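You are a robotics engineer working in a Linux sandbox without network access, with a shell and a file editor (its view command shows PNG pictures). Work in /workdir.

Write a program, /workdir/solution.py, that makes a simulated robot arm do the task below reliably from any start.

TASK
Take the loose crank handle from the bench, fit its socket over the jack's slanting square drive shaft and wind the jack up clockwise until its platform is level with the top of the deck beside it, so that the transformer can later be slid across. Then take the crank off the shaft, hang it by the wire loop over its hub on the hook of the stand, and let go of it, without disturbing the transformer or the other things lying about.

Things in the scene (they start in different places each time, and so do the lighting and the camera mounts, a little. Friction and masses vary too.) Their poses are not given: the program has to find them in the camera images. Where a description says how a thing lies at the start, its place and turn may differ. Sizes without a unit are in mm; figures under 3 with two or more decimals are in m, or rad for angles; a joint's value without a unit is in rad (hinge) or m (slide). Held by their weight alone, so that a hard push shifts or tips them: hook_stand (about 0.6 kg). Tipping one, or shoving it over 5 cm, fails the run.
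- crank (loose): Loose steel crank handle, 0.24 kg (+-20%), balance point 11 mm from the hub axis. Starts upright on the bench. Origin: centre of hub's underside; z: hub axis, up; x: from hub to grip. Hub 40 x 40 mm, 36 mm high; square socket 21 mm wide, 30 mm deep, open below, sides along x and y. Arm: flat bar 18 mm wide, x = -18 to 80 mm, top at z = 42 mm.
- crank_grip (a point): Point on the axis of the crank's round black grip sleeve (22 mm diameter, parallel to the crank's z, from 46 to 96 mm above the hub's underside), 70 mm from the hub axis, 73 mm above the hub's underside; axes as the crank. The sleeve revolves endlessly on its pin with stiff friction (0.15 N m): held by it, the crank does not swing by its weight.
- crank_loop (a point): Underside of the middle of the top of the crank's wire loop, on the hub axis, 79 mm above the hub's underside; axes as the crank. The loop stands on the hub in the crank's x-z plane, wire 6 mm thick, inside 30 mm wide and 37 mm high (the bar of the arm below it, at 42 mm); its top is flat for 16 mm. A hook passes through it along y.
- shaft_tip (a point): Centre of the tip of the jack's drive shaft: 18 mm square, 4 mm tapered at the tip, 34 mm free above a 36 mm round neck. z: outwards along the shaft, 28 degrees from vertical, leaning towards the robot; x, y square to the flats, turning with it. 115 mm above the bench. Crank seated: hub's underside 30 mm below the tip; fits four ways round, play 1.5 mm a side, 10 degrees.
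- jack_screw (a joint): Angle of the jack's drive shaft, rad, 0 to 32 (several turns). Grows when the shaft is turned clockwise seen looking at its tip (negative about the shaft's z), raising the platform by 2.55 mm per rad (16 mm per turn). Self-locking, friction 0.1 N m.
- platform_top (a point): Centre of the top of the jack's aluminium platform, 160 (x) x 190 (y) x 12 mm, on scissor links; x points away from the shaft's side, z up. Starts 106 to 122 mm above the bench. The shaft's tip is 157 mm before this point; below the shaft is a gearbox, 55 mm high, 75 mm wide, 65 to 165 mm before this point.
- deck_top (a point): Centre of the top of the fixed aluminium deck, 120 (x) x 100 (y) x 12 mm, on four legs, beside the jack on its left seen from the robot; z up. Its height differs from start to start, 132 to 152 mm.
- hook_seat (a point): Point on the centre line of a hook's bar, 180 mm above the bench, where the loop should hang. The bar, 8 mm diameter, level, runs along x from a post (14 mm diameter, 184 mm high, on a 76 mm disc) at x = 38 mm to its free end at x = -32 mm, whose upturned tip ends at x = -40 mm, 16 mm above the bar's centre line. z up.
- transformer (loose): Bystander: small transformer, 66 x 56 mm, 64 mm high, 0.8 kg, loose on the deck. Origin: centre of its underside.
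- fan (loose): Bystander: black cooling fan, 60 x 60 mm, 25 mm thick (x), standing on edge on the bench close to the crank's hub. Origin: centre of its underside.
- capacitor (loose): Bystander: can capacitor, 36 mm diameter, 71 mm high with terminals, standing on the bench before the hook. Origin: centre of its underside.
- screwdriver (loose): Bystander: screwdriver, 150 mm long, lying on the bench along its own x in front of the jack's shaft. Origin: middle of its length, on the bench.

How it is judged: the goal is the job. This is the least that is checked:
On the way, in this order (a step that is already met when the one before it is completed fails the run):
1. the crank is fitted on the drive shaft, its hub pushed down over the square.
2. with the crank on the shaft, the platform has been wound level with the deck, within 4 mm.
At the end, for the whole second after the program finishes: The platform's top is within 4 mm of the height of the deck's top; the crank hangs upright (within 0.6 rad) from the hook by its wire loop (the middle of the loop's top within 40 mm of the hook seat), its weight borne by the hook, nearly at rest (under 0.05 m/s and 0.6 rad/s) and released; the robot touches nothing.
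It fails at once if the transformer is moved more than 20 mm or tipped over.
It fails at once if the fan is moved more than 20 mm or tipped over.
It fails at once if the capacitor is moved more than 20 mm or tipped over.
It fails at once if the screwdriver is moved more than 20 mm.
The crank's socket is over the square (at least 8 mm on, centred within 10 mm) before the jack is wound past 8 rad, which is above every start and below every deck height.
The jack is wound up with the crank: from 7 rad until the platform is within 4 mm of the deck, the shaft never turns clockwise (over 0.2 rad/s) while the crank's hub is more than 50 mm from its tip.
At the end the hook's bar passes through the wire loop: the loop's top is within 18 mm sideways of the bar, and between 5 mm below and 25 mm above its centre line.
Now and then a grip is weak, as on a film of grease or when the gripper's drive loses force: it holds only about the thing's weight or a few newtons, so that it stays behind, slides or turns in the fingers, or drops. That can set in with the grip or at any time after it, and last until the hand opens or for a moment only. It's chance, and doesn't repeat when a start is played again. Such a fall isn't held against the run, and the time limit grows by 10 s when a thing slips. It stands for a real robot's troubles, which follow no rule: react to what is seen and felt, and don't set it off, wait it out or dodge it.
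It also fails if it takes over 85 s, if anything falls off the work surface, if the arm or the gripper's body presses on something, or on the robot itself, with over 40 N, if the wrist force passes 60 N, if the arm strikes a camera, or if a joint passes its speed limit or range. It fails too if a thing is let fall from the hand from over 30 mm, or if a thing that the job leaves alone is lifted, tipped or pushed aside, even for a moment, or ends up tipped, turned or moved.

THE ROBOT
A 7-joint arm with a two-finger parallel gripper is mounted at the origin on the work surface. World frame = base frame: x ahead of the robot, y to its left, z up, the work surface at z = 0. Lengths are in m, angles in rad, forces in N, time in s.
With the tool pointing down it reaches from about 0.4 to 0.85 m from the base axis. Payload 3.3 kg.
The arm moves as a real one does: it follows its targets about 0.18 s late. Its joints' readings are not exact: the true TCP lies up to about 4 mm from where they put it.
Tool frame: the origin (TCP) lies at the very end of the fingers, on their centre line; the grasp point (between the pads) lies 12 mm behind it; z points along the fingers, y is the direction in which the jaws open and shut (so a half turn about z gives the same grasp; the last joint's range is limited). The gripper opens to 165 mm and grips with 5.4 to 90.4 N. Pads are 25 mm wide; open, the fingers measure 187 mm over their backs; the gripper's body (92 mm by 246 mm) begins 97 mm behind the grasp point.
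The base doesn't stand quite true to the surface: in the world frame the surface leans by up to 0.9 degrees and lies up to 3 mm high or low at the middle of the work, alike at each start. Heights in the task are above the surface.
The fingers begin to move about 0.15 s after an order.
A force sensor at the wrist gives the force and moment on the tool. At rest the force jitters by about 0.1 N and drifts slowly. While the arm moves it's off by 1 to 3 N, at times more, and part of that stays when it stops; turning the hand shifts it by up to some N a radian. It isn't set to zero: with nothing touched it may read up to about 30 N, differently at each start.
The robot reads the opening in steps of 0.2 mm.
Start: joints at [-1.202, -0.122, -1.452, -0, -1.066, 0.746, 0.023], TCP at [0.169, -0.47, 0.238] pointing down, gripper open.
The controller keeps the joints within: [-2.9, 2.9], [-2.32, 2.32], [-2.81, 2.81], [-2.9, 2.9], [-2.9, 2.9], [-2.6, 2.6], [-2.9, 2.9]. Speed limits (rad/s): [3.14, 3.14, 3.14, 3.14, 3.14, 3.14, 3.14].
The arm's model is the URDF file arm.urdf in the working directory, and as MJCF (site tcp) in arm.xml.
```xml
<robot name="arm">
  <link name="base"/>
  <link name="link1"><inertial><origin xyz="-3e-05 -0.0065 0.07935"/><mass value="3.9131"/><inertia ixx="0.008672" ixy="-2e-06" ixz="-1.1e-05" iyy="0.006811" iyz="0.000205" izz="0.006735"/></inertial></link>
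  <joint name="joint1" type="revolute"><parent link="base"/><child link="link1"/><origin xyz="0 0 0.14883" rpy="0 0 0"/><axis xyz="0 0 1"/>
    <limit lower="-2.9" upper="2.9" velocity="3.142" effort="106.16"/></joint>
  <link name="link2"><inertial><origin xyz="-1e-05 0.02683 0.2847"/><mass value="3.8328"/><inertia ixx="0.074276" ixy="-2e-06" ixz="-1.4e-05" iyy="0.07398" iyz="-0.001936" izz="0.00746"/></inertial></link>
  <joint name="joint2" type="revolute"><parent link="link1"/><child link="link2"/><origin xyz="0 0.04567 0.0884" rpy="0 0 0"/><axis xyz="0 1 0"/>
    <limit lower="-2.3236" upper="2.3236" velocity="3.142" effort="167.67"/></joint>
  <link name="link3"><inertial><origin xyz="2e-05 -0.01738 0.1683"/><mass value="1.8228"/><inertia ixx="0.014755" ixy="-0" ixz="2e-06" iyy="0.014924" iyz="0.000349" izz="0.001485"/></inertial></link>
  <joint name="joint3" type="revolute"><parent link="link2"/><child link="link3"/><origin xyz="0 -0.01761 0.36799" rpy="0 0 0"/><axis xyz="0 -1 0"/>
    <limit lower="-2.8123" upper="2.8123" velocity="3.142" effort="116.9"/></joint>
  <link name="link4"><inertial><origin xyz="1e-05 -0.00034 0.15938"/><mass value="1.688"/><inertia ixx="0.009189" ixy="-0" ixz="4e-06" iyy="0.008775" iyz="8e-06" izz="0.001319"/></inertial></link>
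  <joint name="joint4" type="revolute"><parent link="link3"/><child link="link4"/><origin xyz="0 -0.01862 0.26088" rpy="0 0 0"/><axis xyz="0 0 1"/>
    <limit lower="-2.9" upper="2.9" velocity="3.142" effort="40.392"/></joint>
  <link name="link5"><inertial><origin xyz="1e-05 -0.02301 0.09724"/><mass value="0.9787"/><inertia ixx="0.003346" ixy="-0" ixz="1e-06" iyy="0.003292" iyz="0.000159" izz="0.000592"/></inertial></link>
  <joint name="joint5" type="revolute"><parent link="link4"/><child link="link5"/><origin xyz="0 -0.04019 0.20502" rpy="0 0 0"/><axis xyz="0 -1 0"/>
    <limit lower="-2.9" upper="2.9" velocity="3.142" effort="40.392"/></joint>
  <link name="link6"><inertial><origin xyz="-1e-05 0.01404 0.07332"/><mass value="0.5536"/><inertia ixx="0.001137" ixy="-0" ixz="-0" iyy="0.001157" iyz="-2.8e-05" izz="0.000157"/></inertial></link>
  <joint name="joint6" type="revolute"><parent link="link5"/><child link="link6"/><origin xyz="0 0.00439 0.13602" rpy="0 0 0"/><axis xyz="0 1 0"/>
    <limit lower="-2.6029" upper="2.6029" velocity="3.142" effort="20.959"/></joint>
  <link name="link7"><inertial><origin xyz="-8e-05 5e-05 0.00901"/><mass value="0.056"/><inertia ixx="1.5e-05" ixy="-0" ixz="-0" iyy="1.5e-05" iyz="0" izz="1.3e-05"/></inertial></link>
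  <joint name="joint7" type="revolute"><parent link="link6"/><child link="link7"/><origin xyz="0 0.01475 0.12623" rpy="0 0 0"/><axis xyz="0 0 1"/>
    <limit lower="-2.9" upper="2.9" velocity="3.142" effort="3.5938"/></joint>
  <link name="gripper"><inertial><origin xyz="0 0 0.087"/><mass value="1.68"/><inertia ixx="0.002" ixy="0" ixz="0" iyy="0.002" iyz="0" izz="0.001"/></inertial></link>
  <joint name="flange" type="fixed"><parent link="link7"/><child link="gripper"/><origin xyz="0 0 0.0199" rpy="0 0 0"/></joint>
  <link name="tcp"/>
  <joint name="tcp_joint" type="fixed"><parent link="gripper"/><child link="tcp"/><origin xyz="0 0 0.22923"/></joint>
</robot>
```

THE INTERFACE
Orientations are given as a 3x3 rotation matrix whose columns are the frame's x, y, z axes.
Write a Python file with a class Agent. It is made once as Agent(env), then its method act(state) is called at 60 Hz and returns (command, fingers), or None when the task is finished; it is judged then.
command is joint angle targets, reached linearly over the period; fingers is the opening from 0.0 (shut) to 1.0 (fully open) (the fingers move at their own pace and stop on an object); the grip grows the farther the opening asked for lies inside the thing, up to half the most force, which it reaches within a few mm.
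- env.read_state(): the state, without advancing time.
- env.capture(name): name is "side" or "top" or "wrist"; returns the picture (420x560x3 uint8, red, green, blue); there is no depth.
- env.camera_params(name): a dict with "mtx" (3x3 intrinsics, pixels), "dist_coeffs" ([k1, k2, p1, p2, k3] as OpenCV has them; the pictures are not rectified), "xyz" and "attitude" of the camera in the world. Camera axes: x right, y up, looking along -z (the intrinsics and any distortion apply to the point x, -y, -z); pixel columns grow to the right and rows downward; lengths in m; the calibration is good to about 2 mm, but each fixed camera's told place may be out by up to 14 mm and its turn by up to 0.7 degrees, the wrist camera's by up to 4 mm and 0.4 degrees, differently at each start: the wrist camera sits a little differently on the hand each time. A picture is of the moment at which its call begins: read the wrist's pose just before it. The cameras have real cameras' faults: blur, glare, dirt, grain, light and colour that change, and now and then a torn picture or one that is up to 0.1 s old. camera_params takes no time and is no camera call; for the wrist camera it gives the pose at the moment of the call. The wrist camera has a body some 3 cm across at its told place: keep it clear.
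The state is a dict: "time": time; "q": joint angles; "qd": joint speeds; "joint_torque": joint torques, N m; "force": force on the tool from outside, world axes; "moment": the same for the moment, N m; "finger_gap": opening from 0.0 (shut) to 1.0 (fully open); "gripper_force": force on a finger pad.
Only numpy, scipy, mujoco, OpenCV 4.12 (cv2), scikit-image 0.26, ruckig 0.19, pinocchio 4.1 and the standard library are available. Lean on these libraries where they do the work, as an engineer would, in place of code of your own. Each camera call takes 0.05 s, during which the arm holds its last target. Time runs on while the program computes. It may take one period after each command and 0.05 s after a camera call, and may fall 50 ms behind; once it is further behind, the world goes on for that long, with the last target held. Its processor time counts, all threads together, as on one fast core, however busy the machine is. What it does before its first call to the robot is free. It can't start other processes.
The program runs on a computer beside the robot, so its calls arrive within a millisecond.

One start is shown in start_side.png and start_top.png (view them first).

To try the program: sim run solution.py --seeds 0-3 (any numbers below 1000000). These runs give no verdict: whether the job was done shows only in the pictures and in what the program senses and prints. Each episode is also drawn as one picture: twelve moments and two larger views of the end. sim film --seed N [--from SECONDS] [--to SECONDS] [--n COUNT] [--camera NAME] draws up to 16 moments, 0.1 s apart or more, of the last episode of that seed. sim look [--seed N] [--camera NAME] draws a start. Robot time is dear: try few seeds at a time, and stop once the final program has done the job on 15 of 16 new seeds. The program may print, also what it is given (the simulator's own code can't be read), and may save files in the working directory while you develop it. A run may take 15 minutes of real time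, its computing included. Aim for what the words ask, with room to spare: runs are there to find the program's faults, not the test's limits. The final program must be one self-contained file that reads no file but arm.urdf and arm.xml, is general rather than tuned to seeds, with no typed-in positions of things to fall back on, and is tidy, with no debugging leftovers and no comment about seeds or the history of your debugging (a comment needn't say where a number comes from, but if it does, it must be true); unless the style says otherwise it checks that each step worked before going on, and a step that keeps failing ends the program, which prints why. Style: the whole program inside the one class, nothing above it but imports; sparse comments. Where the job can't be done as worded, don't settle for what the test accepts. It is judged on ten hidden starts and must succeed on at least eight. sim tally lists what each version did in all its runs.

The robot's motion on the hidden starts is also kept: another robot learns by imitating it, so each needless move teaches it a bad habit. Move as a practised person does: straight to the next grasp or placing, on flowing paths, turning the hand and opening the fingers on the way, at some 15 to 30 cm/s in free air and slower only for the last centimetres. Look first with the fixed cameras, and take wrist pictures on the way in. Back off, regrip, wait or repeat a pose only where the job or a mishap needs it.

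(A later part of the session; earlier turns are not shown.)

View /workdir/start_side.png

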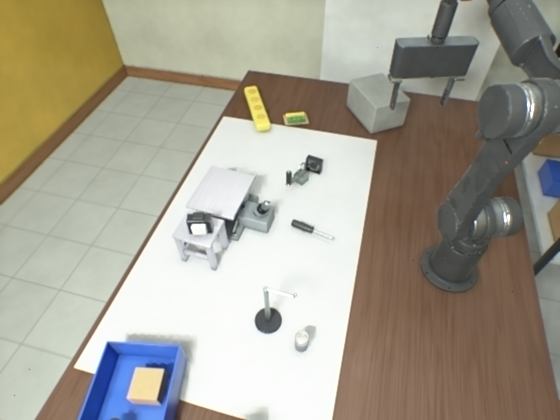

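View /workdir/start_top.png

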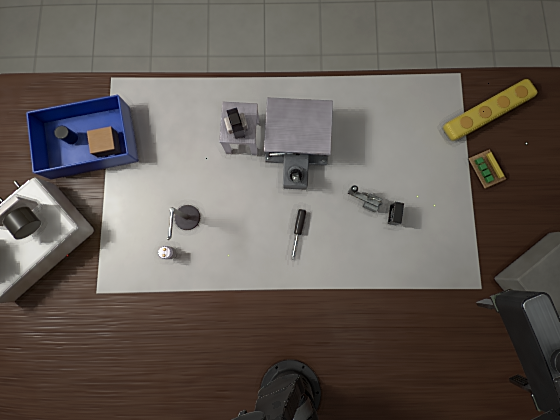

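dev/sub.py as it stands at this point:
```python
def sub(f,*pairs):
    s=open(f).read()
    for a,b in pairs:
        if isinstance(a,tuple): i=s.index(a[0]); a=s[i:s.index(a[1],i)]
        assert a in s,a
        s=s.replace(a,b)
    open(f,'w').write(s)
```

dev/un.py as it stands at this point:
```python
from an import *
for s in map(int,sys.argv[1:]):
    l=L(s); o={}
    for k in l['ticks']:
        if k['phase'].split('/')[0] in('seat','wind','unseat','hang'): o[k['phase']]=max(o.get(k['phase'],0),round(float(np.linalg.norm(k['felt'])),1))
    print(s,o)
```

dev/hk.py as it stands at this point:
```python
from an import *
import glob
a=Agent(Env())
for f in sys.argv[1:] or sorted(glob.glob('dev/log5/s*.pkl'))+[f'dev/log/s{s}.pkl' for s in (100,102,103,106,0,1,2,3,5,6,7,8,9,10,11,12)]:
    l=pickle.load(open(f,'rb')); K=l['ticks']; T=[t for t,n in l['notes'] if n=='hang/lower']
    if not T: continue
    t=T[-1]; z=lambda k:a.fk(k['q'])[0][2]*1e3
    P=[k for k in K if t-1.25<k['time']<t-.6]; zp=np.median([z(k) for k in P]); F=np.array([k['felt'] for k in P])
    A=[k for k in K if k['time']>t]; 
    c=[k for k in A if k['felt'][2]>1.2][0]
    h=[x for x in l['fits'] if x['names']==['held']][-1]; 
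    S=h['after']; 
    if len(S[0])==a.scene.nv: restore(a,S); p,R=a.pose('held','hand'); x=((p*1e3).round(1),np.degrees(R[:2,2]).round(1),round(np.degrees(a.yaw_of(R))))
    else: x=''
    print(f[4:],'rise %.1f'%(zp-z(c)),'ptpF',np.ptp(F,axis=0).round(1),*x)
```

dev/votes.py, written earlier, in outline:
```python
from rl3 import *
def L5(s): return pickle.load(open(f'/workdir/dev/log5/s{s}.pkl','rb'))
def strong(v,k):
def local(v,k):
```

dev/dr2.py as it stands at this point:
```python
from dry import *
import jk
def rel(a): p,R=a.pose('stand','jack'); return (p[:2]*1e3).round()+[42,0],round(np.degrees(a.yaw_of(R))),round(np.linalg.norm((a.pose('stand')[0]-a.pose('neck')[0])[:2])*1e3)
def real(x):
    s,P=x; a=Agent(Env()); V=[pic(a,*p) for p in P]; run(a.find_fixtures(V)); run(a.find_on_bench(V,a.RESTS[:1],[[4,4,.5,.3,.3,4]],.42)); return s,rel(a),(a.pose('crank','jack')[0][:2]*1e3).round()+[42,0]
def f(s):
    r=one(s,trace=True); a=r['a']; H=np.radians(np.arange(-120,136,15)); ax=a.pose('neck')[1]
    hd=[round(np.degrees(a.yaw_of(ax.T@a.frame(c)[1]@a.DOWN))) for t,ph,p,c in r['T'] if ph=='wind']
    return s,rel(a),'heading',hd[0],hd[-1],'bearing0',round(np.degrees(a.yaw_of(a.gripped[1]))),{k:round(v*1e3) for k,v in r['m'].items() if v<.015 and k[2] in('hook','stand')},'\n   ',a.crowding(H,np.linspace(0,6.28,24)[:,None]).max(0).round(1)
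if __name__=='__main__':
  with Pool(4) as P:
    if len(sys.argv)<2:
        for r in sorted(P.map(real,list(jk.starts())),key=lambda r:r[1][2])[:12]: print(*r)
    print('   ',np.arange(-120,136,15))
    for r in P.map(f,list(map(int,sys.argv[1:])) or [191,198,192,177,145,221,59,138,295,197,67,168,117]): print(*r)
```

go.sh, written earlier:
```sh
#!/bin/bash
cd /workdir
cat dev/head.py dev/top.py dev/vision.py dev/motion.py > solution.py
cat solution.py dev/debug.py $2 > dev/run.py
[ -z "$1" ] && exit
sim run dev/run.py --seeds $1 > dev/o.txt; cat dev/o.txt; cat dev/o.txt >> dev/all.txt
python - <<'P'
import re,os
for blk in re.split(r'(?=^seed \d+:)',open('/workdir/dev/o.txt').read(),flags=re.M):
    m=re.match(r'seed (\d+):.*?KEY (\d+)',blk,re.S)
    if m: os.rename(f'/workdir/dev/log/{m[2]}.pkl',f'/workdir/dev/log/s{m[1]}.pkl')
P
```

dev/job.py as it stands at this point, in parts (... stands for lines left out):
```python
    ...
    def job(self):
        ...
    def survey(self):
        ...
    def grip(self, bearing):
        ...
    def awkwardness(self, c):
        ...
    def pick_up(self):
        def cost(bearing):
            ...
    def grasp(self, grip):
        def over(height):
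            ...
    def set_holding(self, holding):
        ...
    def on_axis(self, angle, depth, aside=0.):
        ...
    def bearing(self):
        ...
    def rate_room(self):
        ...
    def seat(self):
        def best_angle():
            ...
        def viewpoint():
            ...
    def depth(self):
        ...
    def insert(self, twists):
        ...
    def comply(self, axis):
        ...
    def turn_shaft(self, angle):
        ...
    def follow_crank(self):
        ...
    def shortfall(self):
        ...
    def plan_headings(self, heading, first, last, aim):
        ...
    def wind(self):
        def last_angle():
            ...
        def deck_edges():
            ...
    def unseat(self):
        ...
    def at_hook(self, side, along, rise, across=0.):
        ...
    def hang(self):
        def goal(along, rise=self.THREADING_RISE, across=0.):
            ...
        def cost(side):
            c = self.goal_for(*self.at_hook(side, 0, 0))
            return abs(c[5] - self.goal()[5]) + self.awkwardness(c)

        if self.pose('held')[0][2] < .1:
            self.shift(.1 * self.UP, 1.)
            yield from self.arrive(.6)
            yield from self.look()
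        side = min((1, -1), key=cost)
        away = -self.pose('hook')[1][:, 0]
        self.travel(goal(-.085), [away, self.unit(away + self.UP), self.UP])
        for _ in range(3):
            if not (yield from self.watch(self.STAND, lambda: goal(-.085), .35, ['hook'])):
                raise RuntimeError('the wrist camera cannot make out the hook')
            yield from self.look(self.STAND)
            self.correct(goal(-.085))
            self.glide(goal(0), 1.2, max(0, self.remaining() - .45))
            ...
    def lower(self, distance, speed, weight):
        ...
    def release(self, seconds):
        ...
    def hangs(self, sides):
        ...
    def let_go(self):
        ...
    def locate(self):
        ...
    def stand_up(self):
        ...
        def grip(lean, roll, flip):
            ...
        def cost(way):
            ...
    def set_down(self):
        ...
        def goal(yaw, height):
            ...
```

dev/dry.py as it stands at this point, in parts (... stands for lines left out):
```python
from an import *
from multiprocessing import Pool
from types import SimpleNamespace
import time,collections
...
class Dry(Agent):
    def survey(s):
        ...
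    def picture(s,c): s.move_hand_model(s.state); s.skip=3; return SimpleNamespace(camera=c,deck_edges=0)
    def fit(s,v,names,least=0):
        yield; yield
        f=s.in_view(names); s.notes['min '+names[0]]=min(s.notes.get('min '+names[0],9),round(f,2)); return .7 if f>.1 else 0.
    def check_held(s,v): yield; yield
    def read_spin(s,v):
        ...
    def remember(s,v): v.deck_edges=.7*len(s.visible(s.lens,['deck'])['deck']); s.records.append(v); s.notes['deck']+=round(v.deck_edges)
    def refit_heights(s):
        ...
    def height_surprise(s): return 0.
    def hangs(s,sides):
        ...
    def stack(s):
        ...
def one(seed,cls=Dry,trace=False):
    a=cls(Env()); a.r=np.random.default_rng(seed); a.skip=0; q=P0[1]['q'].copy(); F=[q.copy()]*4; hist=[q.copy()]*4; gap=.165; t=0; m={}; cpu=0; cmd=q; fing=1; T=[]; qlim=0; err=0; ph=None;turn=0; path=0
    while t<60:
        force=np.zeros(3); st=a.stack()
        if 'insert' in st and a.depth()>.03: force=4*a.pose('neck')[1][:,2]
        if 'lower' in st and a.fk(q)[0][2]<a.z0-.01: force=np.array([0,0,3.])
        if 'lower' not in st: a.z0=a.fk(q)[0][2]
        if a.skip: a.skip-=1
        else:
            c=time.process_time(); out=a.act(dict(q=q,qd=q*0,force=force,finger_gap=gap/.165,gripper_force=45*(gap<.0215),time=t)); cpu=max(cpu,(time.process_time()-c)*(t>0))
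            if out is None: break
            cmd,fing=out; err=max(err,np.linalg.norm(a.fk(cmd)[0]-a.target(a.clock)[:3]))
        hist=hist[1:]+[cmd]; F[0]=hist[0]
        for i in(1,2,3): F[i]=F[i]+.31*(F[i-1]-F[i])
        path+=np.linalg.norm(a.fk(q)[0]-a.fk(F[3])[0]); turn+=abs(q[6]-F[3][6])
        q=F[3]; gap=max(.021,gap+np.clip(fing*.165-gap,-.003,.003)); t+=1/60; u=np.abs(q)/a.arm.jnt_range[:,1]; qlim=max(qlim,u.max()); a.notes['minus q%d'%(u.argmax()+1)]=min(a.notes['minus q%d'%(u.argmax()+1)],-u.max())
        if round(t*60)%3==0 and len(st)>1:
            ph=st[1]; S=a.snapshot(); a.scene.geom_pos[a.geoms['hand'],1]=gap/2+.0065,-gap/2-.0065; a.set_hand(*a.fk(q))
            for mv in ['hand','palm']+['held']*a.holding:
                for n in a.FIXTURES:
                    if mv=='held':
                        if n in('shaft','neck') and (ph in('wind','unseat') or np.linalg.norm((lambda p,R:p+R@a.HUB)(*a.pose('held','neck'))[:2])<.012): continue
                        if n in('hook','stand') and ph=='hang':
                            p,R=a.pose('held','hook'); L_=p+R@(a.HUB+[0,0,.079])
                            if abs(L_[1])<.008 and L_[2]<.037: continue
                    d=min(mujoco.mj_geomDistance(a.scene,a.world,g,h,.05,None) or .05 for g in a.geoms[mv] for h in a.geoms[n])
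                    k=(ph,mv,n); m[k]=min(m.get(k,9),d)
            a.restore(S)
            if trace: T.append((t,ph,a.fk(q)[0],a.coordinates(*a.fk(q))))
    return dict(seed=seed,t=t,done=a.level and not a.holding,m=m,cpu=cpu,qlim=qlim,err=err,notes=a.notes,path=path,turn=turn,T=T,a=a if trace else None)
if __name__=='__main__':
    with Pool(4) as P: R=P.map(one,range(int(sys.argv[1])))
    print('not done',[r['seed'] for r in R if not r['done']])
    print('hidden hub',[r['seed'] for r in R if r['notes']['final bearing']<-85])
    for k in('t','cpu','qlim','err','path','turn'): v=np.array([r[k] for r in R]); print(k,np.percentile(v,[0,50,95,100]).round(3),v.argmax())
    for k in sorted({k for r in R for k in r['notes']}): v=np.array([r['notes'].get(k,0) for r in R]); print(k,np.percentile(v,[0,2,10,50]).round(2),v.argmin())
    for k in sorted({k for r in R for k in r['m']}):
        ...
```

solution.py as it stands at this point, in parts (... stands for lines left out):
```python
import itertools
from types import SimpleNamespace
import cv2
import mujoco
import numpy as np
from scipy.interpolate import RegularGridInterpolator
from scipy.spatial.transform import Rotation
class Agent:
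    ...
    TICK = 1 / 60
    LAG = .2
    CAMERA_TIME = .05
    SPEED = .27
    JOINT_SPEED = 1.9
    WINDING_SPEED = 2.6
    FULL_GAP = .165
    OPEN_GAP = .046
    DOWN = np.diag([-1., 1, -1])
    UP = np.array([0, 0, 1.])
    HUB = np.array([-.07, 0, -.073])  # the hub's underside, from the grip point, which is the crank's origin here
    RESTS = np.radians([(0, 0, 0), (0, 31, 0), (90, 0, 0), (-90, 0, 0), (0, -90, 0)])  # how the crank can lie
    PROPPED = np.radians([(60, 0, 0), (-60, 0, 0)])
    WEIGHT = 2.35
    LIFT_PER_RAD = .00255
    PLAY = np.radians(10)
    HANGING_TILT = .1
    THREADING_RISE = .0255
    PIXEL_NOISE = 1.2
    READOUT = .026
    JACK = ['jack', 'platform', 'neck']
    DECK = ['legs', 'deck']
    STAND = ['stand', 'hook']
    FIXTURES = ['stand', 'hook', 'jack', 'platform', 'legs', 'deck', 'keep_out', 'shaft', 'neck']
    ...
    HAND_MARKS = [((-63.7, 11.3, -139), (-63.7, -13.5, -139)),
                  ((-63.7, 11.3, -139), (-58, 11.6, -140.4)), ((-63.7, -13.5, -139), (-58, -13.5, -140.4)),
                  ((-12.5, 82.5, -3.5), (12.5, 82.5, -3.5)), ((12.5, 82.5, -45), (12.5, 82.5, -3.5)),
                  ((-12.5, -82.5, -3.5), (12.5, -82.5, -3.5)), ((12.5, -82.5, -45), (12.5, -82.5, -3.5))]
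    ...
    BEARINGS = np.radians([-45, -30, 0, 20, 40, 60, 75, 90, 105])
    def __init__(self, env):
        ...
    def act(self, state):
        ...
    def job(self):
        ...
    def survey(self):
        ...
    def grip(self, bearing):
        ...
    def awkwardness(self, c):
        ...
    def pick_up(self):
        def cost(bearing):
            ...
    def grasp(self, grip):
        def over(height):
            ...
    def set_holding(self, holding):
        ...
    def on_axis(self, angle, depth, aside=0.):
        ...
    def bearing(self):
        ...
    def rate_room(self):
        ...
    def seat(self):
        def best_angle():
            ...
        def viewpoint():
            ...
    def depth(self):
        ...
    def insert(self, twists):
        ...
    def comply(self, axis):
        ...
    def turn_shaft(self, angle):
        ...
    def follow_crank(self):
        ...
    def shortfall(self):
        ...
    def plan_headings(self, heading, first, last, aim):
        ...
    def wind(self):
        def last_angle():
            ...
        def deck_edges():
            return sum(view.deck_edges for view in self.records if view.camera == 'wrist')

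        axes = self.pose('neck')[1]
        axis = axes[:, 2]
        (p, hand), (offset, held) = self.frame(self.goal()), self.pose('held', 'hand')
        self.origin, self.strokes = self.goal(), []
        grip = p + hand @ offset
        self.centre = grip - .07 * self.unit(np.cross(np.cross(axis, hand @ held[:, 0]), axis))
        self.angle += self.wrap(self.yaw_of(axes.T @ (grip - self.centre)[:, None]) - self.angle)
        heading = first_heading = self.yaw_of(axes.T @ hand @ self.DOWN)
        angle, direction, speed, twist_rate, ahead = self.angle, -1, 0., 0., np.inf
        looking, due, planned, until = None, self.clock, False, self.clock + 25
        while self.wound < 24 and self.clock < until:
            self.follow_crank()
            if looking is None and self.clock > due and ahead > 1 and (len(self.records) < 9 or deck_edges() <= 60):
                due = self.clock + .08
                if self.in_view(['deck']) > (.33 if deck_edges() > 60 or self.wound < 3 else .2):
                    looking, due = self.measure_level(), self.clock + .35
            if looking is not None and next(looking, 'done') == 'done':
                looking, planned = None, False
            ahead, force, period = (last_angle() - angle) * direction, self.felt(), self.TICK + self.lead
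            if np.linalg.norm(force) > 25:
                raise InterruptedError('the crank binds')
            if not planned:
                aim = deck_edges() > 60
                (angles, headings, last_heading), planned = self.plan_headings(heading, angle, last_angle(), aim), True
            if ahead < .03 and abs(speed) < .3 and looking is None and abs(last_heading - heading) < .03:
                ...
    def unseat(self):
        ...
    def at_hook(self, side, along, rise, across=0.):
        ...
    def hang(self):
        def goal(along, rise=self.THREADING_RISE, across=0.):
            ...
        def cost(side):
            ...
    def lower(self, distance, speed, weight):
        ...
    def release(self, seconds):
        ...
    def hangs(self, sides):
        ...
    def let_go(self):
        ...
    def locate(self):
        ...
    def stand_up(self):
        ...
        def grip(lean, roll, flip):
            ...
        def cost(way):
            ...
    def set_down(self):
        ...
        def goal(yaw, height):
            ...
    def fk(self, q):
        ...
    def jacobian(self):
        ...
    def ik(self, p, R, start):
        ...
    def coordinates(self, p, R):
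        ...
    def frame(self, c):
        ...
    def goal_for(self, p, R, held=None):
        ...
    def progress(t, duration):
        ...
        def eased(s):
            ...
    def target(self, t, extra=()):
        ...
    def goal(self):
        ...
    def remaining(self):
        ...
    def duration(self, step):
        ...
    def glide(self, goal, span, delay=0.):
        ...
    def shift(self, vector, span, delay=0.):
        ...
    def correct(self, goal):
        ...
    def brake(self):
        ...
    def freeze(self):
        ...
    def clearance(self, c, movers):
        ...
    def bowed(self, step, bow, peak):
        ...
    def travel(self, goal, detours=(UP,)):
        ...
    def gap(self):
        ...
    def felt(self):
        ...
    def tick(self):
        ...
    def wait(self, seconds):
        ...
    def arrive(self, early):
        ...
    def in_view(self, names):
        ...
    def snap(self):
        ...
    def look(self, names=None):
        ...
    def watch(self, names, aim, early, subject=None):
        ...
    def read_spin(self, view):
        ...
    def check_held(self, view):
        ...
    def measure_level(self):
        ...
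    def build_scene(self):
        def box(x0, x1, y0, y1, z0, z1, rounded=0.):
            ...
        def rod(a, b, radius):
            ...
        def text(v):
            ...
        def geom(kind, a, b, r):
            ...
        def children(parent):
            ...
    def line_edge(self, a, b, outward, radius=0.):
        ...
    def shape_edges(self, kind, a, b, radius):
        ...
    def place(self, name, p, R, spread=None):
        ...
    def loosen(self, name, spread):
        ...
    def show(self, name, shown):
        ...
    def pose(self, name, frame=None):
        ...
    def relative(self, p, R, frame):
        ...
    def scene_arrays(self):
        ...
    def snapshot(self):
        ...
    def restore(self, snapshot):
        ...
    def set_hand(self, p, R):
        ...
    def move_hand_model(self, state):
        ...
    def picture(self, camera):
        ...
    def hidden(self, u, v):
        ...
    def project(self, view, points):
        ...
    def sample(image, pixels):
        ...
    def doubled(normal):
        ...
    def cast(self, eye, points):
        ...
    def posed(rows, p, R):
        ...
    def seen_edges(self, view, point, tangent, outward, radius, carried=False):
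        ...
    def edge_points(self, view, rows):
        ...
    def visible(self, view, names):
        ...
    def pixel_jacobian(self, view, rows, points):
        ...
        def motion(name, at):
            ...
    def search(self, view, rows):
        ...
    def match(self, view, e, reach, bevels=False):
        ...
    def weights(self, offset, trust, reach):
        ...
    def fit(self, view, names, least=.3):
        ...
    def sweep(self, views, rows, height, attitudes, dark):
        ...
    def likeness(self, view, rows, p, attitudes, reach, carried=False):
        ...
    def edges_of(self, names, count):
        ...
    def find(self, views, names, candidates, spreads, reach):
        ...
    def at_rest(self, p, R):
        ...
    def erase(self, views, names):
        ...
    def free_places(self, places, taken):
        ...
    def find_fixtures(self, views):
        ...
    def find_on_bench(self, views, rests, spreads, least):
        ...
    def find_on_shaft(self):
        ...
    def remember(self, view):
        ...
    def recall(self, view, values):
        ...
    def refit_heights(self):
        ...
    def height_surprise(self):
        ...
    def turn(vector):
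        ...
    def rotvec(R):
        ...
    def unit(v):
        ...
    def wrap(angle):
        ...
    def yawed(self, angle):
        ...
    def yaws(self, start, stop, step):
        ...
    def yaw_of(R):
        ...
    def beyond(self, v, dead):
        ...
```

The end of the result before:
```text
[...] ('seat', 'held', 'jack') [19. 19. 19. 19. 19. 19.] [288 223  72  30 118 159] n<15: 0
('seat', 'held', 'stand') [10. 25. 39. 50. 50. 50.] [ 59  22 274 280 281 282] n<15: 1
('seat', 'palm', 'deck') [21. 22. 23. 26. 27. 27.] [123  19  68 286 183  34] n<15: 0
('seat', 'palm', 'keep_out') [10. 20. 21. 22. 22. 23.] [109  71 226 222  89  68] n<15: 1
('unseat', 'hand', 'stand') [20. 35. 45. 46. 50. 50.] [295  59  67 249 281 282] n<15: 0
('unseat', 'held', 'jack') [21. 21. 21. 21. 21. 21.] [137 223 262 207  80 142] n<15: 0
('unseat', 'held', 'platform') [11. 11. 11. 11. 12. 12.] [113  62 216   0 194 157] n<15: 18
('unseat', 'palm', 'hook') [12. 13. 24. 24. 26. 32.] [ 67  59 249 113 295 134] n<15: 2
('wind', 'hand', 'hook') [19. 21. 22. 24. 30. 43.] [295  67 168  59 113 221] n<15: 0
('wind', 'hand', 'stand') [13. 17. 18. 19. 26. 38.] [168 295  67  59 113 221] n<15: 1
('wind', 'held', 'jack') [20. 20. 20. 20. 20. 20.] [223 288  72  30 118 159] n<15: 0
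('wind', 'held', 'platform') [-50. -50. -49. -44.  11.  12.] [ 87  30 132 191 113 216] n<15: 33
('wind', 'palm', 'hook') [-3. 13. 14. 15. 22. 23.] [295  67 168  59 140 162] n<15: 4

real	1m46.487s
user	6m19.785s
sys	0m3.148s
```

```bash
cd /workdir/dev && python - <<'E'
from sub import sub
sub('job.py',
("""            yield from self.look(self.STAND)
            self.correct(goal(-.085))
""","""            if (yield from self.look(self.STAND)) < .25 and self.in_view(self.STAND) > .5:
                continue
            self.correct(goal(-.085))
"""))
sub('dry.py',("        f=s.in_view(names);","        if names is s.STAND and s.pose('held','hook')[0][0]<-.06 or names is s.STAND and s.remaining()>.5: s.notes['max hook']=max(s.notes['max hook'],round(s.in_view(['hook']),2))\n        f=s.in_view(names);"),
("R=P.map(one,range(int(sys.argv[1])))","R=P.map(one,range(int(sys.argv[2]),int(sys.argv[2])+int(sys.argv[1])))"))
E
./go.sh; OPENBLAS_NUM_THREADS=1 python dry.py 500 1000; ./go.sh 8,204 dev/touch.py | cut -c1-450; export OPENBLAS_NUM_THREADS=1; python un.py 8 204; python hk.py dev/log/s8.pkl dev/log/s204.pkl
```

```text
not done []
hidden hub [1228]
t [18.133 21.65  23.884 25.717] 458
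cpu [0.005 0.029 0.083 0.162] 493
qlim [0.749 0.805 0.875 0.979] 493
err [0. 0. 0. 0.] 91
path [1.879 2.605 3.111 3.403] 171
turn [ 2.66   6.17   8.884 12.325] 458
deck [ 62.   104.98 153.   267.  ] 316
final bearing [-97. -74. -64. -61.] 228
hangview [0.31 0.52 0.54 0.55] 228
max hook [0.87 0.96 1.   1.  ] 327
min crank [0.25 0.27 0.36 0.52] 421
min held [0.34 0.39 0.43 0.5 ] 228
min jack [0.15 0.17 0.19 0.22] 97
min stand [0.05 0.52 0.68 0.88] 108
minus q3 [-0.84 -0.83 -0.83 -0.8 ] 430
minus q5 [-0.39 -0.38  0.    0.  ] 133
minus q7 [-0.98 -0.91 -0.82 -0.6 ] 493
spin [1. 2. 2. 3.] 15
('hang', 'hand', 'stand') [21. 29. 29. 29. 29. 29.] [493   1 349 457 489 456] n<15: 0
('hang', 'held', 'stand') [21. 26. 34. 34. 35. 37.] [459 483 493 312 305 301] n<15: 0
('pick_up', 'palm', 'deck') [18. 19. 19. 22. 22. 22.] [ 44 445 367 188  79 403] n<15: 0
('pick_up', 'palm', 'keep_out') [12. 13. 14. 19. 19. 20.] [119 239 251 367  79 369] n<15: 3
('seat', 'hand', 'hook') [ 7. 15. 19. 23. 37. 43.] [456 493 212 283 241 147] n<15: 1
('seat', 'hand', 'stand') [ 3.  4. 13. 17. 35. 40.] [493 456 212 283 241 147] n<15: 3
('seat', 'held', 'hook') [14. 27. 28. 34. 46. 50.] [456 283 493 212 147 473] n<15: 1
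('seat', 'held', 'jack') [19. 19. 19. 19. 19. 19.] [108 231 412  81   1 382] n<15: 0
('seat', 'held', 'stand') [ 6. 18. 19. 28. 43. 47.] [456 493 283 212 147 390] n<15: 1
('seat', 'palm', 'deck') [18. 19. 19. 22. 22. 22.] [ 44 445 367 188 403  79] n<15: 0
('seat', 'palm', 'hook') [19. 22. 24. 27. 28. 28.] [241 212 493  27 384 398] n<15: 0
('seat', 'palm', 'keep_out') [12. 13. 14. 19. 19. 20.] [119 239 251 367  79 369] n<15: 3
('seat', 'palm', 'stand') [17. 20. 24. 24. 30. 32.] [241 493 312 212 309  33] n<15: 0
('unseat', 'hand', 'stand') [21. 46. 50. 50. 50. 50.] [493 444 473 474 475 476] n<15: 0
('unseat', 'held', 'jack') [21. 21. 21. 21. 21. 21.] [385 234 446 228 319 462] n<15: 0
('unseat', 'held', 'platform') [-47.  11.  12.  12.  12.  12.] [224 424 122  58 360 167] n<15: 20
('unseat', 'palm', 'hook') [ 6. 21. 29. 29. 30. 31.] [493 115 345 431 459 215] n<15: 1
('unseat', 'palm', 'stand') [14. 22. 25. 27. 27. 27.] [493 459 321 215 478 483] n<15: 1
('wind', 'hand', 'hook') [ 5. 24. 26. 27. 29. 31.] [456 493 228 283 390 420] n<15: 1
('wind', 'hand', 'platform') [-49. -42.  29.  29.  29.  29.] [305 116 264 335 122 332] n<15: 2
('wind', 'hand', 'stand') [-0. 14. 20. 20. 23. 23.] [456 493 283 390 228 420] n<15: 2
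('wind', 'held', 'jack') [20. 20. 20. 20. 20. 20.] [108 412 231  81   1 382] n<15: 0
('wind', 'held', 'platform') [-41. -33. -31.  12.  12.  12.] [143 384  56 122 264 424] n<15: 38
('wind', 'held', 'stand') [13. 29. 31. 33. 34. 34.] [456 420 390 283 493 228] n<15: 1
('wind', 'palm', 'hook') [-1.  2.  7. 12. 13. 18.] [456 312 493 459 228 317] n<15: 5
('wind', 'palm', 'stand') [ 1.  3. 15. 17. 23. 24.] [312 459 493 241 172 223] n<15: 2
seed 8: ran (34.78 s, 0.05 s of it while the program computed)
  peaks (forces smoothed over 0.04 s; joint_speed as a share of its limit): {'wrist_N': 10.81, 'joint_speed': 0.44}
  printed:
    TOUCH deck-platform 0.4 mm, slope 9.0 mrad
    KEY 24777 0.0:survey 0.5:survey/find_on_bench 0.7:pick_up/grasp 3.9:seat 7.2:seat/insert 9.0:seat 9.1:wind 14.6:unseat 15.8:hang 18.5:hang/lower 19.2:hang 20.9:hang/hangs 21.2:probe 33.5:
    deck [130.1 165.8 140.7] shortfall 0.1 bench [-1.4  8.1  1.8]
    heights [(140.7, -3.0, 0.026), (140.4, -3.5, 0.026), (140.4, -3.9, 0.025), (140.6, -4.0, 0.024), (140.7, -4.2, 0.024), (141.1, -4.1, 0.026), (140.7, -4.5, 0.027)]
seed 204: ran (33.87 s, 0.12 s of it while the program computed)
  peaks (forces smoothed over 0.04 s; joint_speed as a share of its limit): {'wrist_N': 12.51, 'joint_speed': 0.32}
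  printed:
    TOUCH deck-platform -2.6 mm, slope 8.8 mrad
    KEY 63382 0.0:survey 0.5:survey/find_on_bench 0.6:pick_up/grasp 3.8:seat 8.2:seat/insert 10.1:seat 10.2:wind 13.0:unseat 14.2:hang 17.5:hang/lower 18.1:hang 19.9:hang/hangs 20.1:probe 32.6:
    deck [ 94.1 162.4 135.4] shortfall 0.1 bench [-0.4  5.   4.8]
    heights [(135.1, 7.0, 0.02), (135.4, 6.9, 0.021)]
seed 8 drawn, picture: /workdir/pics/film_82_8.png
seed 204 drawn, picture: /workdir/pics/film_82_204.png
2 run
8 {'seat': 6.5, 'seat/insert': 2.6, 'wind': 11.5, 'unseat': 10.3, 'hang': 4.0, 'hang/lower': 1.2, 'hang/hangs': 3.1}
204 {'seat': 4.6, 'seat/insert': 1.7, 'wind': 13.4, 'unseat': 6.1, 'hang': 4.3, 'hang/lower': 1.3, 'hang/hangs': 3.6}
log/s8.pkl rise 23.1 ptpF [2.  2.8 1.7] [ -0.4  -0.6 -19.3] [ 0.1 -0.3] 65
log/s204.pkl rise 22.2 ptpF [2.3 1.7 1.5] [ -0.7   0.7 -18.2] [-0.5 -0.4] 84
```

```bash
cd /workdir/dev && cp log/s204.pkl log/s8.pkl log5/ && sed -i 's/107:-.1}/107:-.1,204:-2.6,8:.4}/' votes.py && OPENBLAS_NUM_THREADS=1 python - <<'E'
from votes import *
for sv in (0,1):
    a=one((L5,204),seatviews=sv); print(a.err,a.hist,[(v.i,int(v.deck_edges)) for v in a.records],a.readout)
show(a,'dev/a.png')
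l=L5(204); sheet(l,idx=range(6,12),out='dev/b.png',n=3,box=(0,0,560,420))
E
OPENBLAS_NUM_THREADS=1 python dr2.py 1312 1459 1493 1456 1228
```

View /workdir/dev/a.png

View /workdir/dev/b.png

```text
2.167482169343851 [4.84956499 1.75622093 2.16748217] [(0, 60), (0, 83), (10, 22), (11, 50)] 0.021811275369498763
2.0933175075581274 [4.84956499 1.57209855 2.09331751] [(0, 60), (0, 82), (6, 46), (10, 21), (11, 50)] 0.022201715139524462
    [-120 -105  -90  -75  -60  -45  -30  -15    0   15   30   45   60   75   90  105  120  135]
1312 (array([-147.,  -58.]), -7, 158) heading -15 46 bearing0 75 {('wind', 'palm', 'stand'): 1, ('wind', 'palm', 'hook'): 2} 
    [11.  14.6 15.7 16.  16.1 15.2 13.8 11.3  8.7  7.2  6.9  7.5 11.  14.6 15.7 16.  16.1 18.1]
1459 (array([-153.,  -67.]), 15, 167) heading 26 51 bearing0 75 {('wind', 'palm', 'stand'): 3, ('wind', 'palm', 'hook'): 12} 
    [ 8.3 11.7 14.4 16.  16.1 15.8 14.7 11.6  8.7  7.   6.2  6.9  8.3 11.7 14.4 16.  16.1 17.2]
1493 (array([-116.,   78.]), 6, 140) heading 18 -59 bearing0 105 {('seat', 'hand', 'stand'): 3, ('wind', 'hand', 'stand'): 14, ('wind', 'palm', 'hook'): 7, ('unseat', 'palm', 'stand'): 14, ('unseat', 'palm', 'hook'): 6} 
    [15.5 16.  15.4 11.7  7.3  5.1  5.2  6.5  8.7 11.3 14.9 15.7 15.5 16.  15.4 11.7  7.5  7.8]
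1456 (array([-74.,  88.]), 10, 115) heading -1 -128 bearing0 105 {('seat', 'hand', 'stand'): 4, ('seat', 'hand', 'hook'): 7, ('seat', 'held', 'stand'): 6, ('seat', 'held', 'hook'): 14, ('wind', 'hand', 'stand'): 0, ('wind', 'hand', 'hook'): 5, ('wind', 'palm', 'hook'): -1, ('wind', 'held', 'stand'): 13} 
    [10.1 10.1 10.1 10.1  9.5  7.8  9.1  9.5 10.1 10.1 10.1 10.1 10.1 10.1 10.1 10.1  9.5  7.8]
1228 (array([ -31., -122.]), -9, 126) heading 34 61 bearing0 90 {('wind', 'palm', 'hook'): 13} 
    [3.4 3.8 4.1 4.1 4.1 4.1 4.1 4.1 4.1 4.1 4.1 4.  3.4 3.8 4.1 4.1 4.1 4.1]
```

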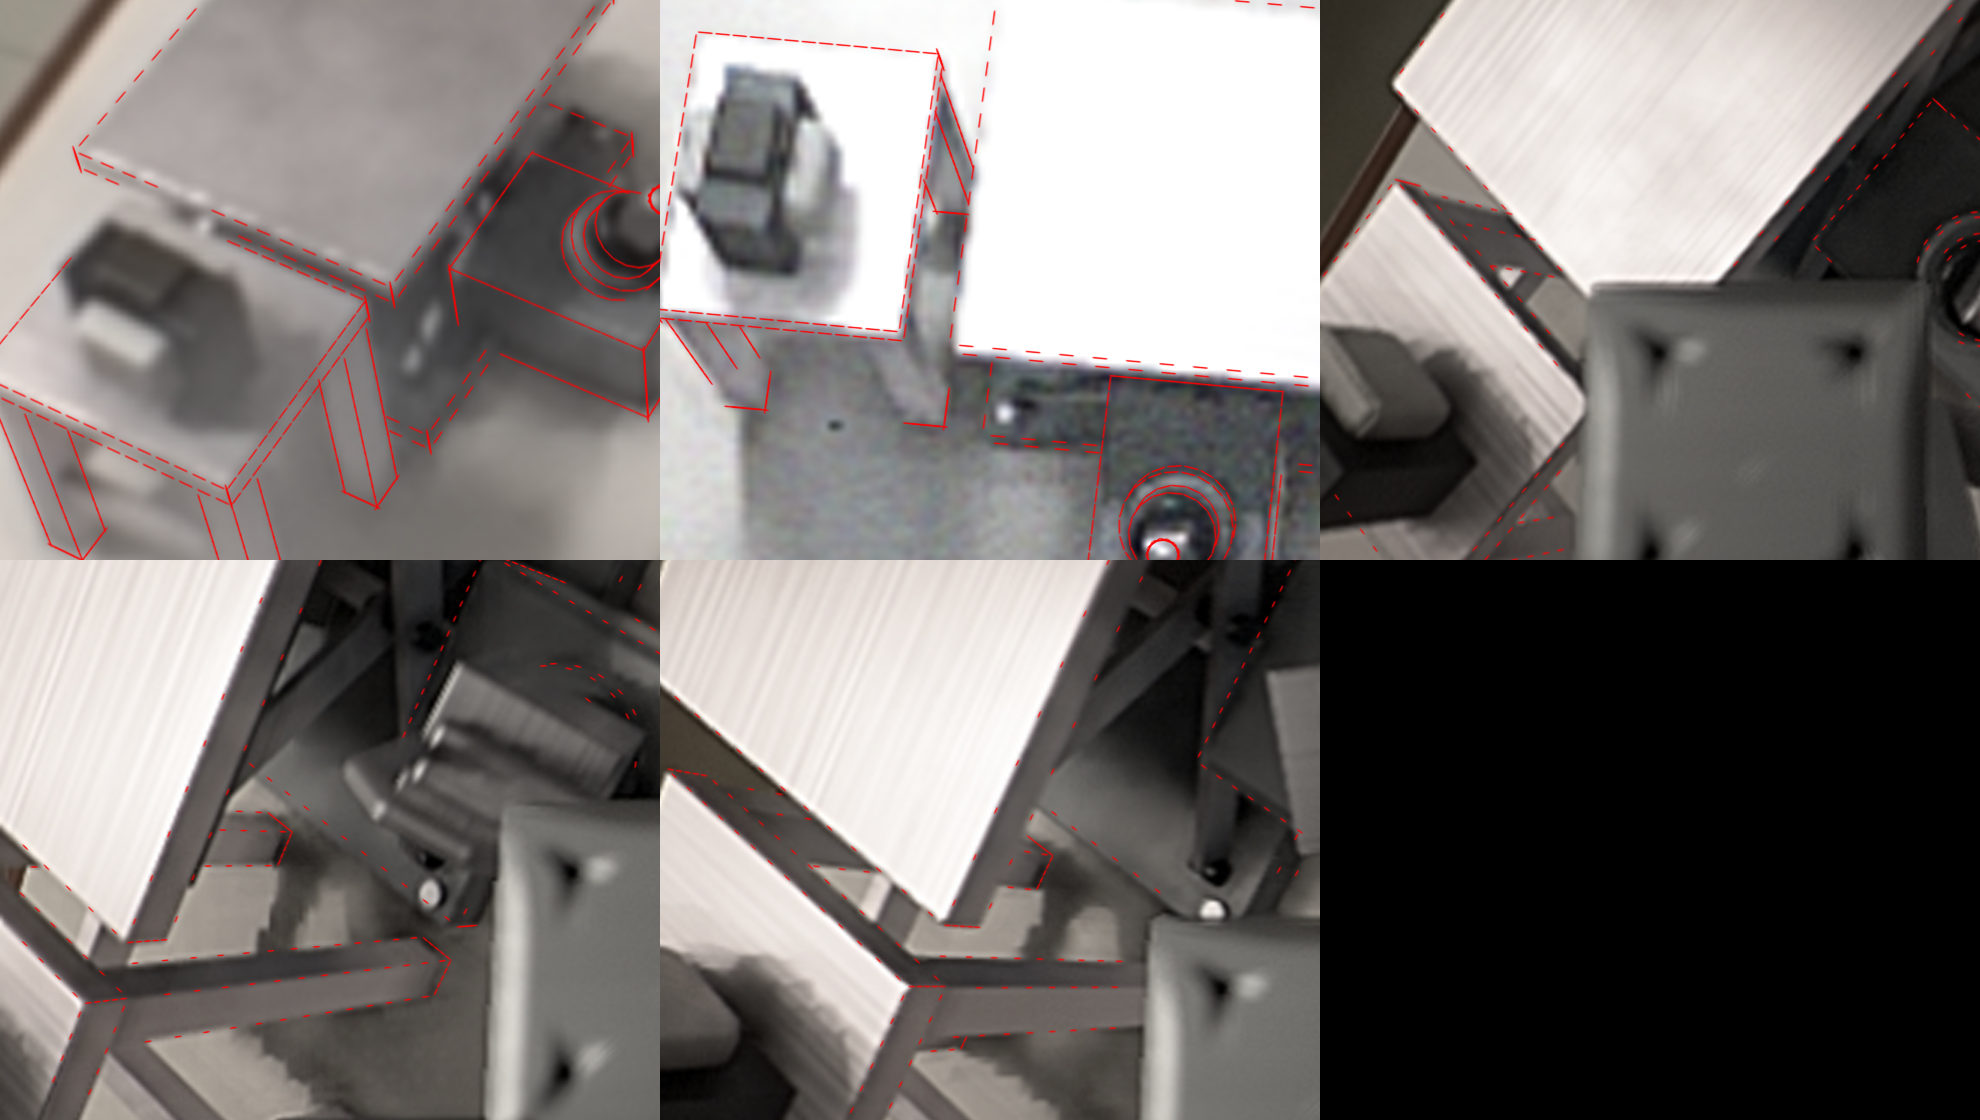

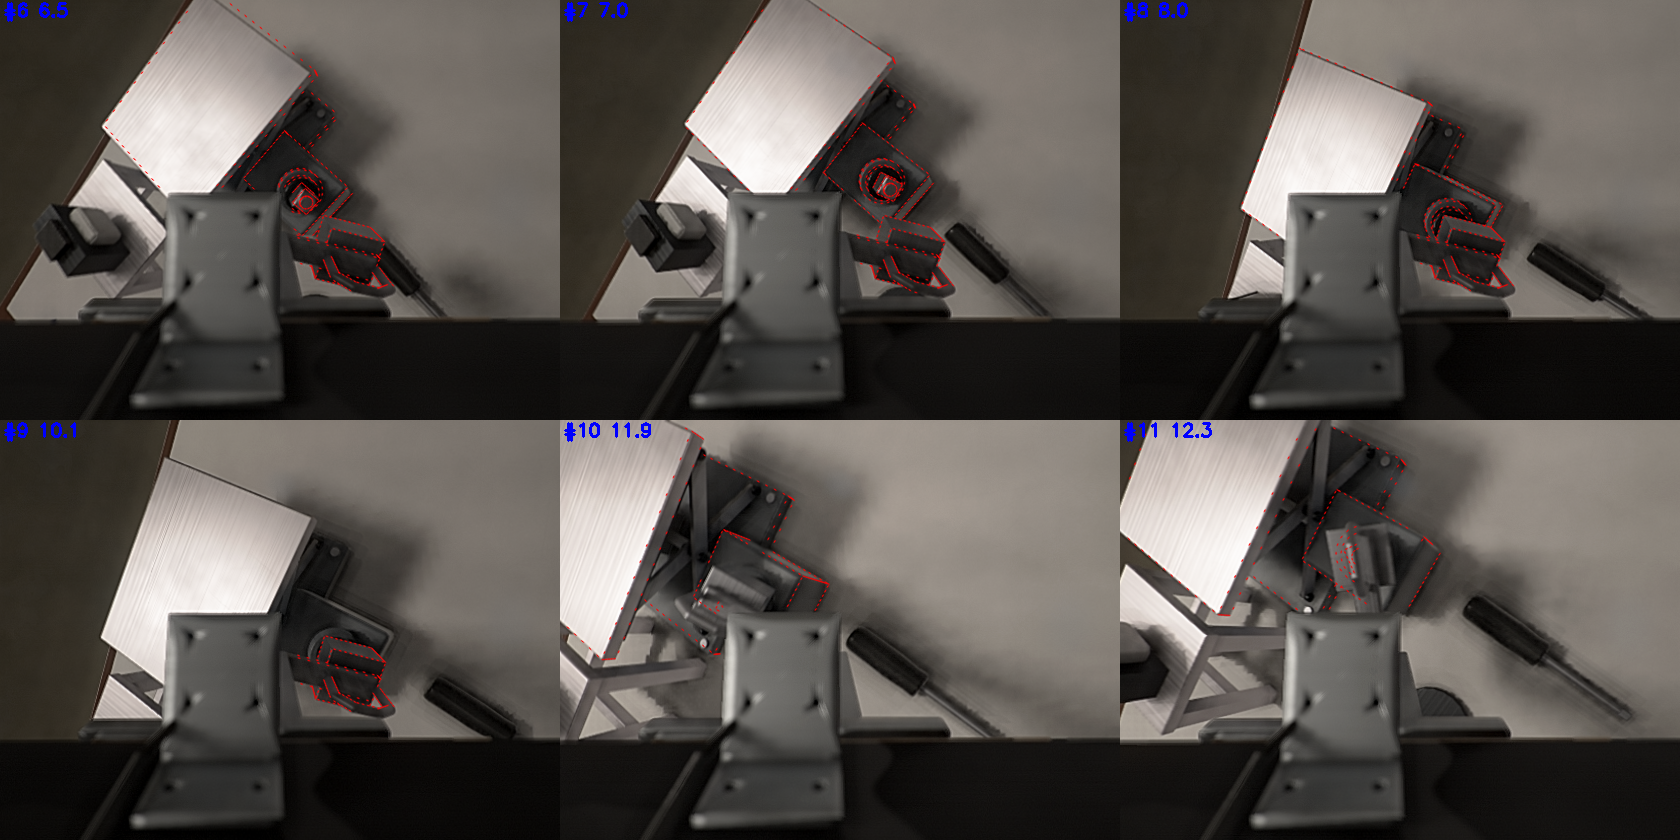

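```bash
cd /workdir/dev && python - <<'E'
from sub import sub
sub('job.py',
("""            if looking is None and self.clock > due and ahead > 1 and (len(self.records) < 9 or deck_edges() <= 60):
                due = self.clock + .08
                if self.in_view(['deck']) > (.33 if deck_edges() > 60 or self.wound < 3 else .2):
""","""            unsure = deck_edges() < 160 and len(self.records) < 12
            if looking is None and self.clock > due and (unsure or ahead > 1 and len(self.records) < 9):
                due = self.clock + .08
                if self.in_view(['deck']) > (.2 if unsure and self.wound > 3 else .33):
"""),
("""                aim = deck_edges() > 60
                (angles, headings, last_heading), planned = self.plan_headings(heading, angle, last_angle(), aim), True
""","""                angles, headings, last_heading = self.plan_headings(heading, angle, last_angle(), deck_edges() > 60)
                planned = True
"""))
E
./go.sh; awk 'length>120{print FILENAME":"FNR": "length": "$0}' ../solution.py; OPENBLAS_NUM_THREADS=1 python dry.py 120 2000 | head -22; md5sum ../solution.py; ./go.sh 300-307 dev/touch.py | cut -c1-400; export OPENBLAS_NUM_THREADS=1; python un.py 30{0..7}; python hk.py dev/log/s30{0..7}.pkl
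```

```text
Stopped: there is no clear path for the hand.
not done [2094]
hidden hub [2079]
t [ 0.017 21.758 24.319 25.283] 39
cpu [0.008 0.049 0.097 0.14 ] 38
qlim [0.517 0.801 0.889 0.922] 24
err [0. 0. 0. 0.] 76
path [0.    2.606 3.055 3.394] 39
turn [0.    6.087 8.322 9.621] 43
deck [  0.   164.52 196.   271.  ] 94
final bearing [-97.   -72.24 -64.   -61.  ] 79
hangview [0.   0.52 0.54 0.55] 94
max hook [0.   0.97 1.   1.  ] 94
min crank [0.   0.28 0.34 0.5 ] 94
min held [0.   0.38 0.42 0.49] 94
min jack [0.   0.16 0.2  0.22] 94
min stand [0.   0.17 0.6  0.87] 94
minus q3 [-0.84 -0.83 -0.83 -0.8 ] 35
minus q5 [-0.38  0.    0.    0.  ] 88
minus q7 [-0.92 -0.91 -0.84 -0.6 ] 24
spin [0. 1. 2. 3.] 94
('pick_up', 'hand', 'hook') [18. 27. 28. 39. 40. 40.] [ 11 107  76 114   5  96] n<15: 0
3df325e55890617b5f5082bcde677c24  ../solution.py
seed 300: ran (34.67 s, 0.07 s of it while the program computed)
  peaks (forces smoothed over 0.04 s; joint_speed as a share of its limit): {'wrist_N': 12.42, 'joint_speed': 0.45}
  printed:
    TOUCH deck-platform 0.2 mm, slope 8.3 mrad
    KEY 40430 0.0:survey 0.5:survey/find_on_bench 0.6:pick_up/grasp 3.6:seat 7.3:seat/insert 9.1:seat 9.2:wind 12.9:unseat 14.2:hang 18.3:hang/lower 18.9:hang 20.6:hang/hangs 20.9:probe 33.4:
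    deck [125.5 171.5 141.6] shortfall 0.0 bench [-0.8  6.  -0.1]
    heights [(141.5, 7.9, 0.026), (141.5, 8.0, 0.025), (141.8, 8.0, 0.022), (141.8, 7.9, 0.021), (141.8, 7.8, 0.022), (141.6, 7.8, 0.024)]
seed 301: ran (34.05 s, 0.25 s of it while the program computed)
  peaks (forces smoothed over 0.04 s; joint_speed as a share of its limit): {'wrist_N': 9.9, 'joint_speed': 0.6}
  printed:
    TOUCH deck-platform -1.5 mm, slope 8.5 mrad
    KEY 55133 0.0:survey 0.5:survey/find_on_bench 0.7:pick_up/grasp 4.0:seat 7.3:seat/insert 9.1:seat 9.2:wind 12.1:unseat 13.4:hang 17.2:hang/lower 17.7:hang 19.4:hang/hangs 19.7:probe 32.7:
    deck [131.  169.4 136.9] shortfall 0.1 bench [-1.2  1.   3. ]
    heights [(137.5, 8.2, 0.022), (136.8, 8.1, 0.026), (136.9, 7.8, 0.029)]
seed 302: ran (36.17 s, 0.07 s of it while the program computed)
  peaks (forces smoothed over 0.04 s; joint_speed as a share of its limit): {'wrist_N': 11.59, 'joint_speed': 0.35}
  printed:
    TOUCH deck-platform -0.1 mm, slope 8.6 mrad
    KEY 19223 0.0:survey 0.5:survey/find_on_bench 0.6:pick_up/grasp 4.1:seat 7.6:seat/insert 9.4:seat 9.5:wind 16.3:unseat 17.6:hang 20.6:hang/lower 20.9:hang 22.6:hang/hangs 22.9:probe 34.9:
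    deck [102.7 164.5 146.1] shortfall 0.3 bench [-2.   3.5 -0.3]
    heights [(146.5, -7.2, 0.026), (146.0, -7.6, 0.027), (146.1, -7.5, 0.03), (146.5, -7.4, 0.029), (146.1, -7.9, 0.032), (145.9, -8.2, 0.029), (146.1, -8.0, 0.029)]
seed 303: ran (34.55 s, 0.07 s of it while the program computed)
  peaks (forces smoothed over 0.04 s; joint_speed as a share of its limit): {'wrist_N': 12.77, 'joint_speed': 0.44}
  printed:
    TOUCH deck-platform -1.9 mm, slope 8.8 mrad
    KEY 23846 0.0:survey 0.5:survey/find_on_bench 0.6:pick_up/grasp 4.2:seat 7.5:seat/insert 9.2:seat 9.3:wind 14.2:unseat 15.4:hang 18.4:hang/lower 18.9:hang 20.6:hang/hangs 20.9:probe 33.2:
    deck [127.1 162.4 143.9] shortfall 0.1 bench [-2.  -3.4  1.9]
    heights [(144.2, 3.3, 0.026), (144.3, 3.1, 0.031), (144.1, 3.0, 0.028), (144.1, 3.0, 0.032), (144.0, 2.6, 0.028), (143.9, 2.5, 0.028), (143.9, 2.5, 0.028)]
seed 304: ran (33.27 s, 0.07 s of it while the program computed)
  peaks (forces smoothed over 0.04 s; joint_speed as a share of its limit): {'wrist_N': 9.68, 'joint_speed': 0.55}
  printed:
    TOUCH deck-platform 0.7 mm, slope 8.7 mrad
    KEY 11003 0.0:survey 0.5:survey/find_on_bench 0.6:pick_up/grasp 3.7:seat 7.3:seat/insert 9.4:seat 9.5:wind 12.5:unseat 13.7:hang 16.9:hang/lower 17.6:hang 19.4:hang/hangs 19.6:probe 32.0:
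    deck [104.  171.  133.7] shortfall 0.1 bench [-0.1  3.5 -1.3]
    heights [(137.4, 5.3, 0.026), (137.7, 5.6, 0.025), (137.1, 5.5, 0.03), (134.9, 5.1, 0.031), (133.7, 5.0, 0.028)]
seed 305: ran (37.27 s, 0.07 s of it while the program computed)
  peaks (forces smoothed over 0.04 s; joint_speed as a share of its limit): {'wrist_N': 10.17, 'joint_speed': 0.41}
  printed:
    TOUCH deck-platform -1.3 mm, slope 8.9 mrad
    KEY 32099 0.0:survey 0.5:survey/find_on_bench 0.6:pick_up/grasp 5.2:seat 9.0:seat/insert 10.7:seat 10.8:wind 16.6:unseat 17.8:hang 20.9:hang/lower 21.8:hang 23.5:hang/hangs 23.8:probe 36.0:
    deck [ 97.4 168.6 151.1] shortfall 0.1 bench [-0.5  5.   5.5]
    heights [(151.2, 3.6, 0.025), (151.2, 3.3, 0.026), (151.1, 3.4, 0.025), (151.2, 3.5, 0.023), (151.2, 3.5, 0.023), (151.1, 3.4, 0.023), (151.1, 3.5, 0.023)]
seed 306: ran (36.67 s, 0.07 s of it while the program computed)
  peaks (forces smoothed over 0.04 s; joint_speed as a share of its limit): {'wrist_N': 10.28, 'joint_speed': 0.48}
  printed:
    TOUCH deck-platform -1.5 mm, slope 8.3 mrad
    KEY 99180 0.0:survey 0.5:survey/find_on_bench 0.6:pick_up/grasp 4.2:seat 8.1:seat/insert 10.0:seat 10.1:wind 15.9:unseat 17.1:hang 20.9:hang/lower 21.4:hang 23.2:hang/hangs 23.4:probe 35.4:
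    deck [134.  170.4 152.2] shortfall 0.1 bench [-1.9  3.3  2.7]
    heights [(153.8, 5.3, 0.016), (153.1, 5.1, 0.018), (152.7, 4.9, 0.021), (152.2, 4.8, 0.027), (152.2, 4.4, 0.03)]
seed 307: ran (33.87 s, 0.07 s of it while the program computed)
  peaks (forces smoothed over 0.04 s; joint_speed as a share of its limit): {'wrist_N': 8.53, 'joint_speed': 0.41}
  printed:
    TOUCH deck-platform -0.7 mm, slope 8.3 mrad
    KEY 86508 0.0:survey 0.5:survey/find_on_bench 0.6:pick_up/grasp 4.0:seat 7.3:seat/insert 9.1:seat 9.2:wind 14.1:unseat 15.3:hang 18.4:hang/lower 18.8:hang 20.5:hang/hangs 20.8:probe 32.6:
    deck [104.4 162.4 143.7] shortfall 0.1 bench [-2.1  5.4  2.5]
    heights [(145.3, 2.3, 0.026), (145.0, 2.3, 0.021), (144.4, 2.3, 0.024), (144.3, 2.1, 0.025), (144.2, 1.8, 0.026), (144.0, 1.7, 0.026), (143.7, 1.6, 0.026)]
seed 300 drawn, picture: /workdir/pics/film_90_300.png
seed 301 drawn, picture: /workdir/pics/film_90_301.png
seed 302 drawn, picture: /workdir/pics/film_90_302.png
seed 303 drawn, picture: /workdir/pics/film_90_303.png
seed 304 drawn, picture: /workdir/pics/film_90_304.png
seed 305 drawn, picture: /workdir/pics/film_90_305.png
seed 306 drawn, picture: /workdir/pics/film_90_306.png
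seed 307 drawn, picture: /workdir/pics/film_90_307.png
8 run
300 {'seat': 6.1, 'seat/insert': 1.5, 'wind': 13.5, 'unseat': 5.8, 'hang': 5.0, 'hang/lower': 1.5, 'hang/hangs': 4.2}
301 {'seat': 7.3, 'seat/insert': 2.1, 'wind': 10.0, 'unseat': 6.4, 'hang': 4.5, 'hang/lower': 1.8, 'hang/hangs': 3.1}
302 {'seat': 4.9, 'seat/insert': 1.9, 'wind': 13.1, 'unseat': 6.5, 'hang': 3.6, 'hang/lower': 1.7, 'hang/hangs': 3.5}
303 {'seat': 5.4, 'seat/insert': 1.5, 'wind': 12.7, 'unseat': 5.4, 'hang': 3.5, 'hang/lower': 1.5, 'hang/hangs': 3.3}
304 {'seat': 5.5, 'seat/insert': 1.8, 'wind': 9.9, 'unseat': 5.7, 'hang': 5.0, 'hang/lower': 1.6, 'hang/hangs': 2.7}
305 {'seat': 5.2, 'seat/insert': 2.6, 'wind': 12.2, 'unseat': 5.4, 'hang': 4.8, 'hang/lower': 1.5, 'hang/hangs': 3.3}
306 {'seat': 6.6, 'seat/insert': 2.1, 'wind': 10.8, 'unseat': 6.8, 'hang': 5.2, 'hang/lower': 1.5, 'hang/hangs': 4.3}
307 {'seat': 7.2, 'seat/insert': 2.6, 'wind': 9.6, 'unseat': 5.1, 'hang': 3.5, 'hang/lower': 1.8, 'hang/hangs': 3.3}
log/s300.pkl rise 14.0 ptpF [2.5 2.2 1.2] [  0.9  -0.2 -20.5] [-0.1 -0.3] 88
log/s301.pkl rise 17.9 ptpF [2.3 1.1 1.7] [ -0.3   0.3 -18.7] [-0.8 -0.5] 77
log/s302.pkl rise 16.8 ptpF [3.1 2.2 1.8] [ -0.7  -0.2 -19.4] [ 1.4 -0.3] -9
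log/s303.pkl rise 20.7 ptpF [2.  2.  2.3] [  0.1   0.5 -19.6] [-0.5  0.2] -3
log/s304.pkl rise 24.3 ptpF [3.4 1.4 2.2] [ -0.8   1.  -18.1] [0.2 0.1] 66
log/s305.pkl rise 26.4 ptpF [2.2 2.4 1.4] [ -1.9  -0.4 -21.1] [-0.9 -0.5] 65
log/s306.pkl rise 19.7 ptpF [2.5 1.7 1.5] [ -0.6   0.6 -21.2] [-0.4 -0.7] 93
log/s307.pkl rise 17.1 ptpF [2.7 1.5 1.2] [ -1.2   0.  -20.2] [2.1 1.6] -4
```

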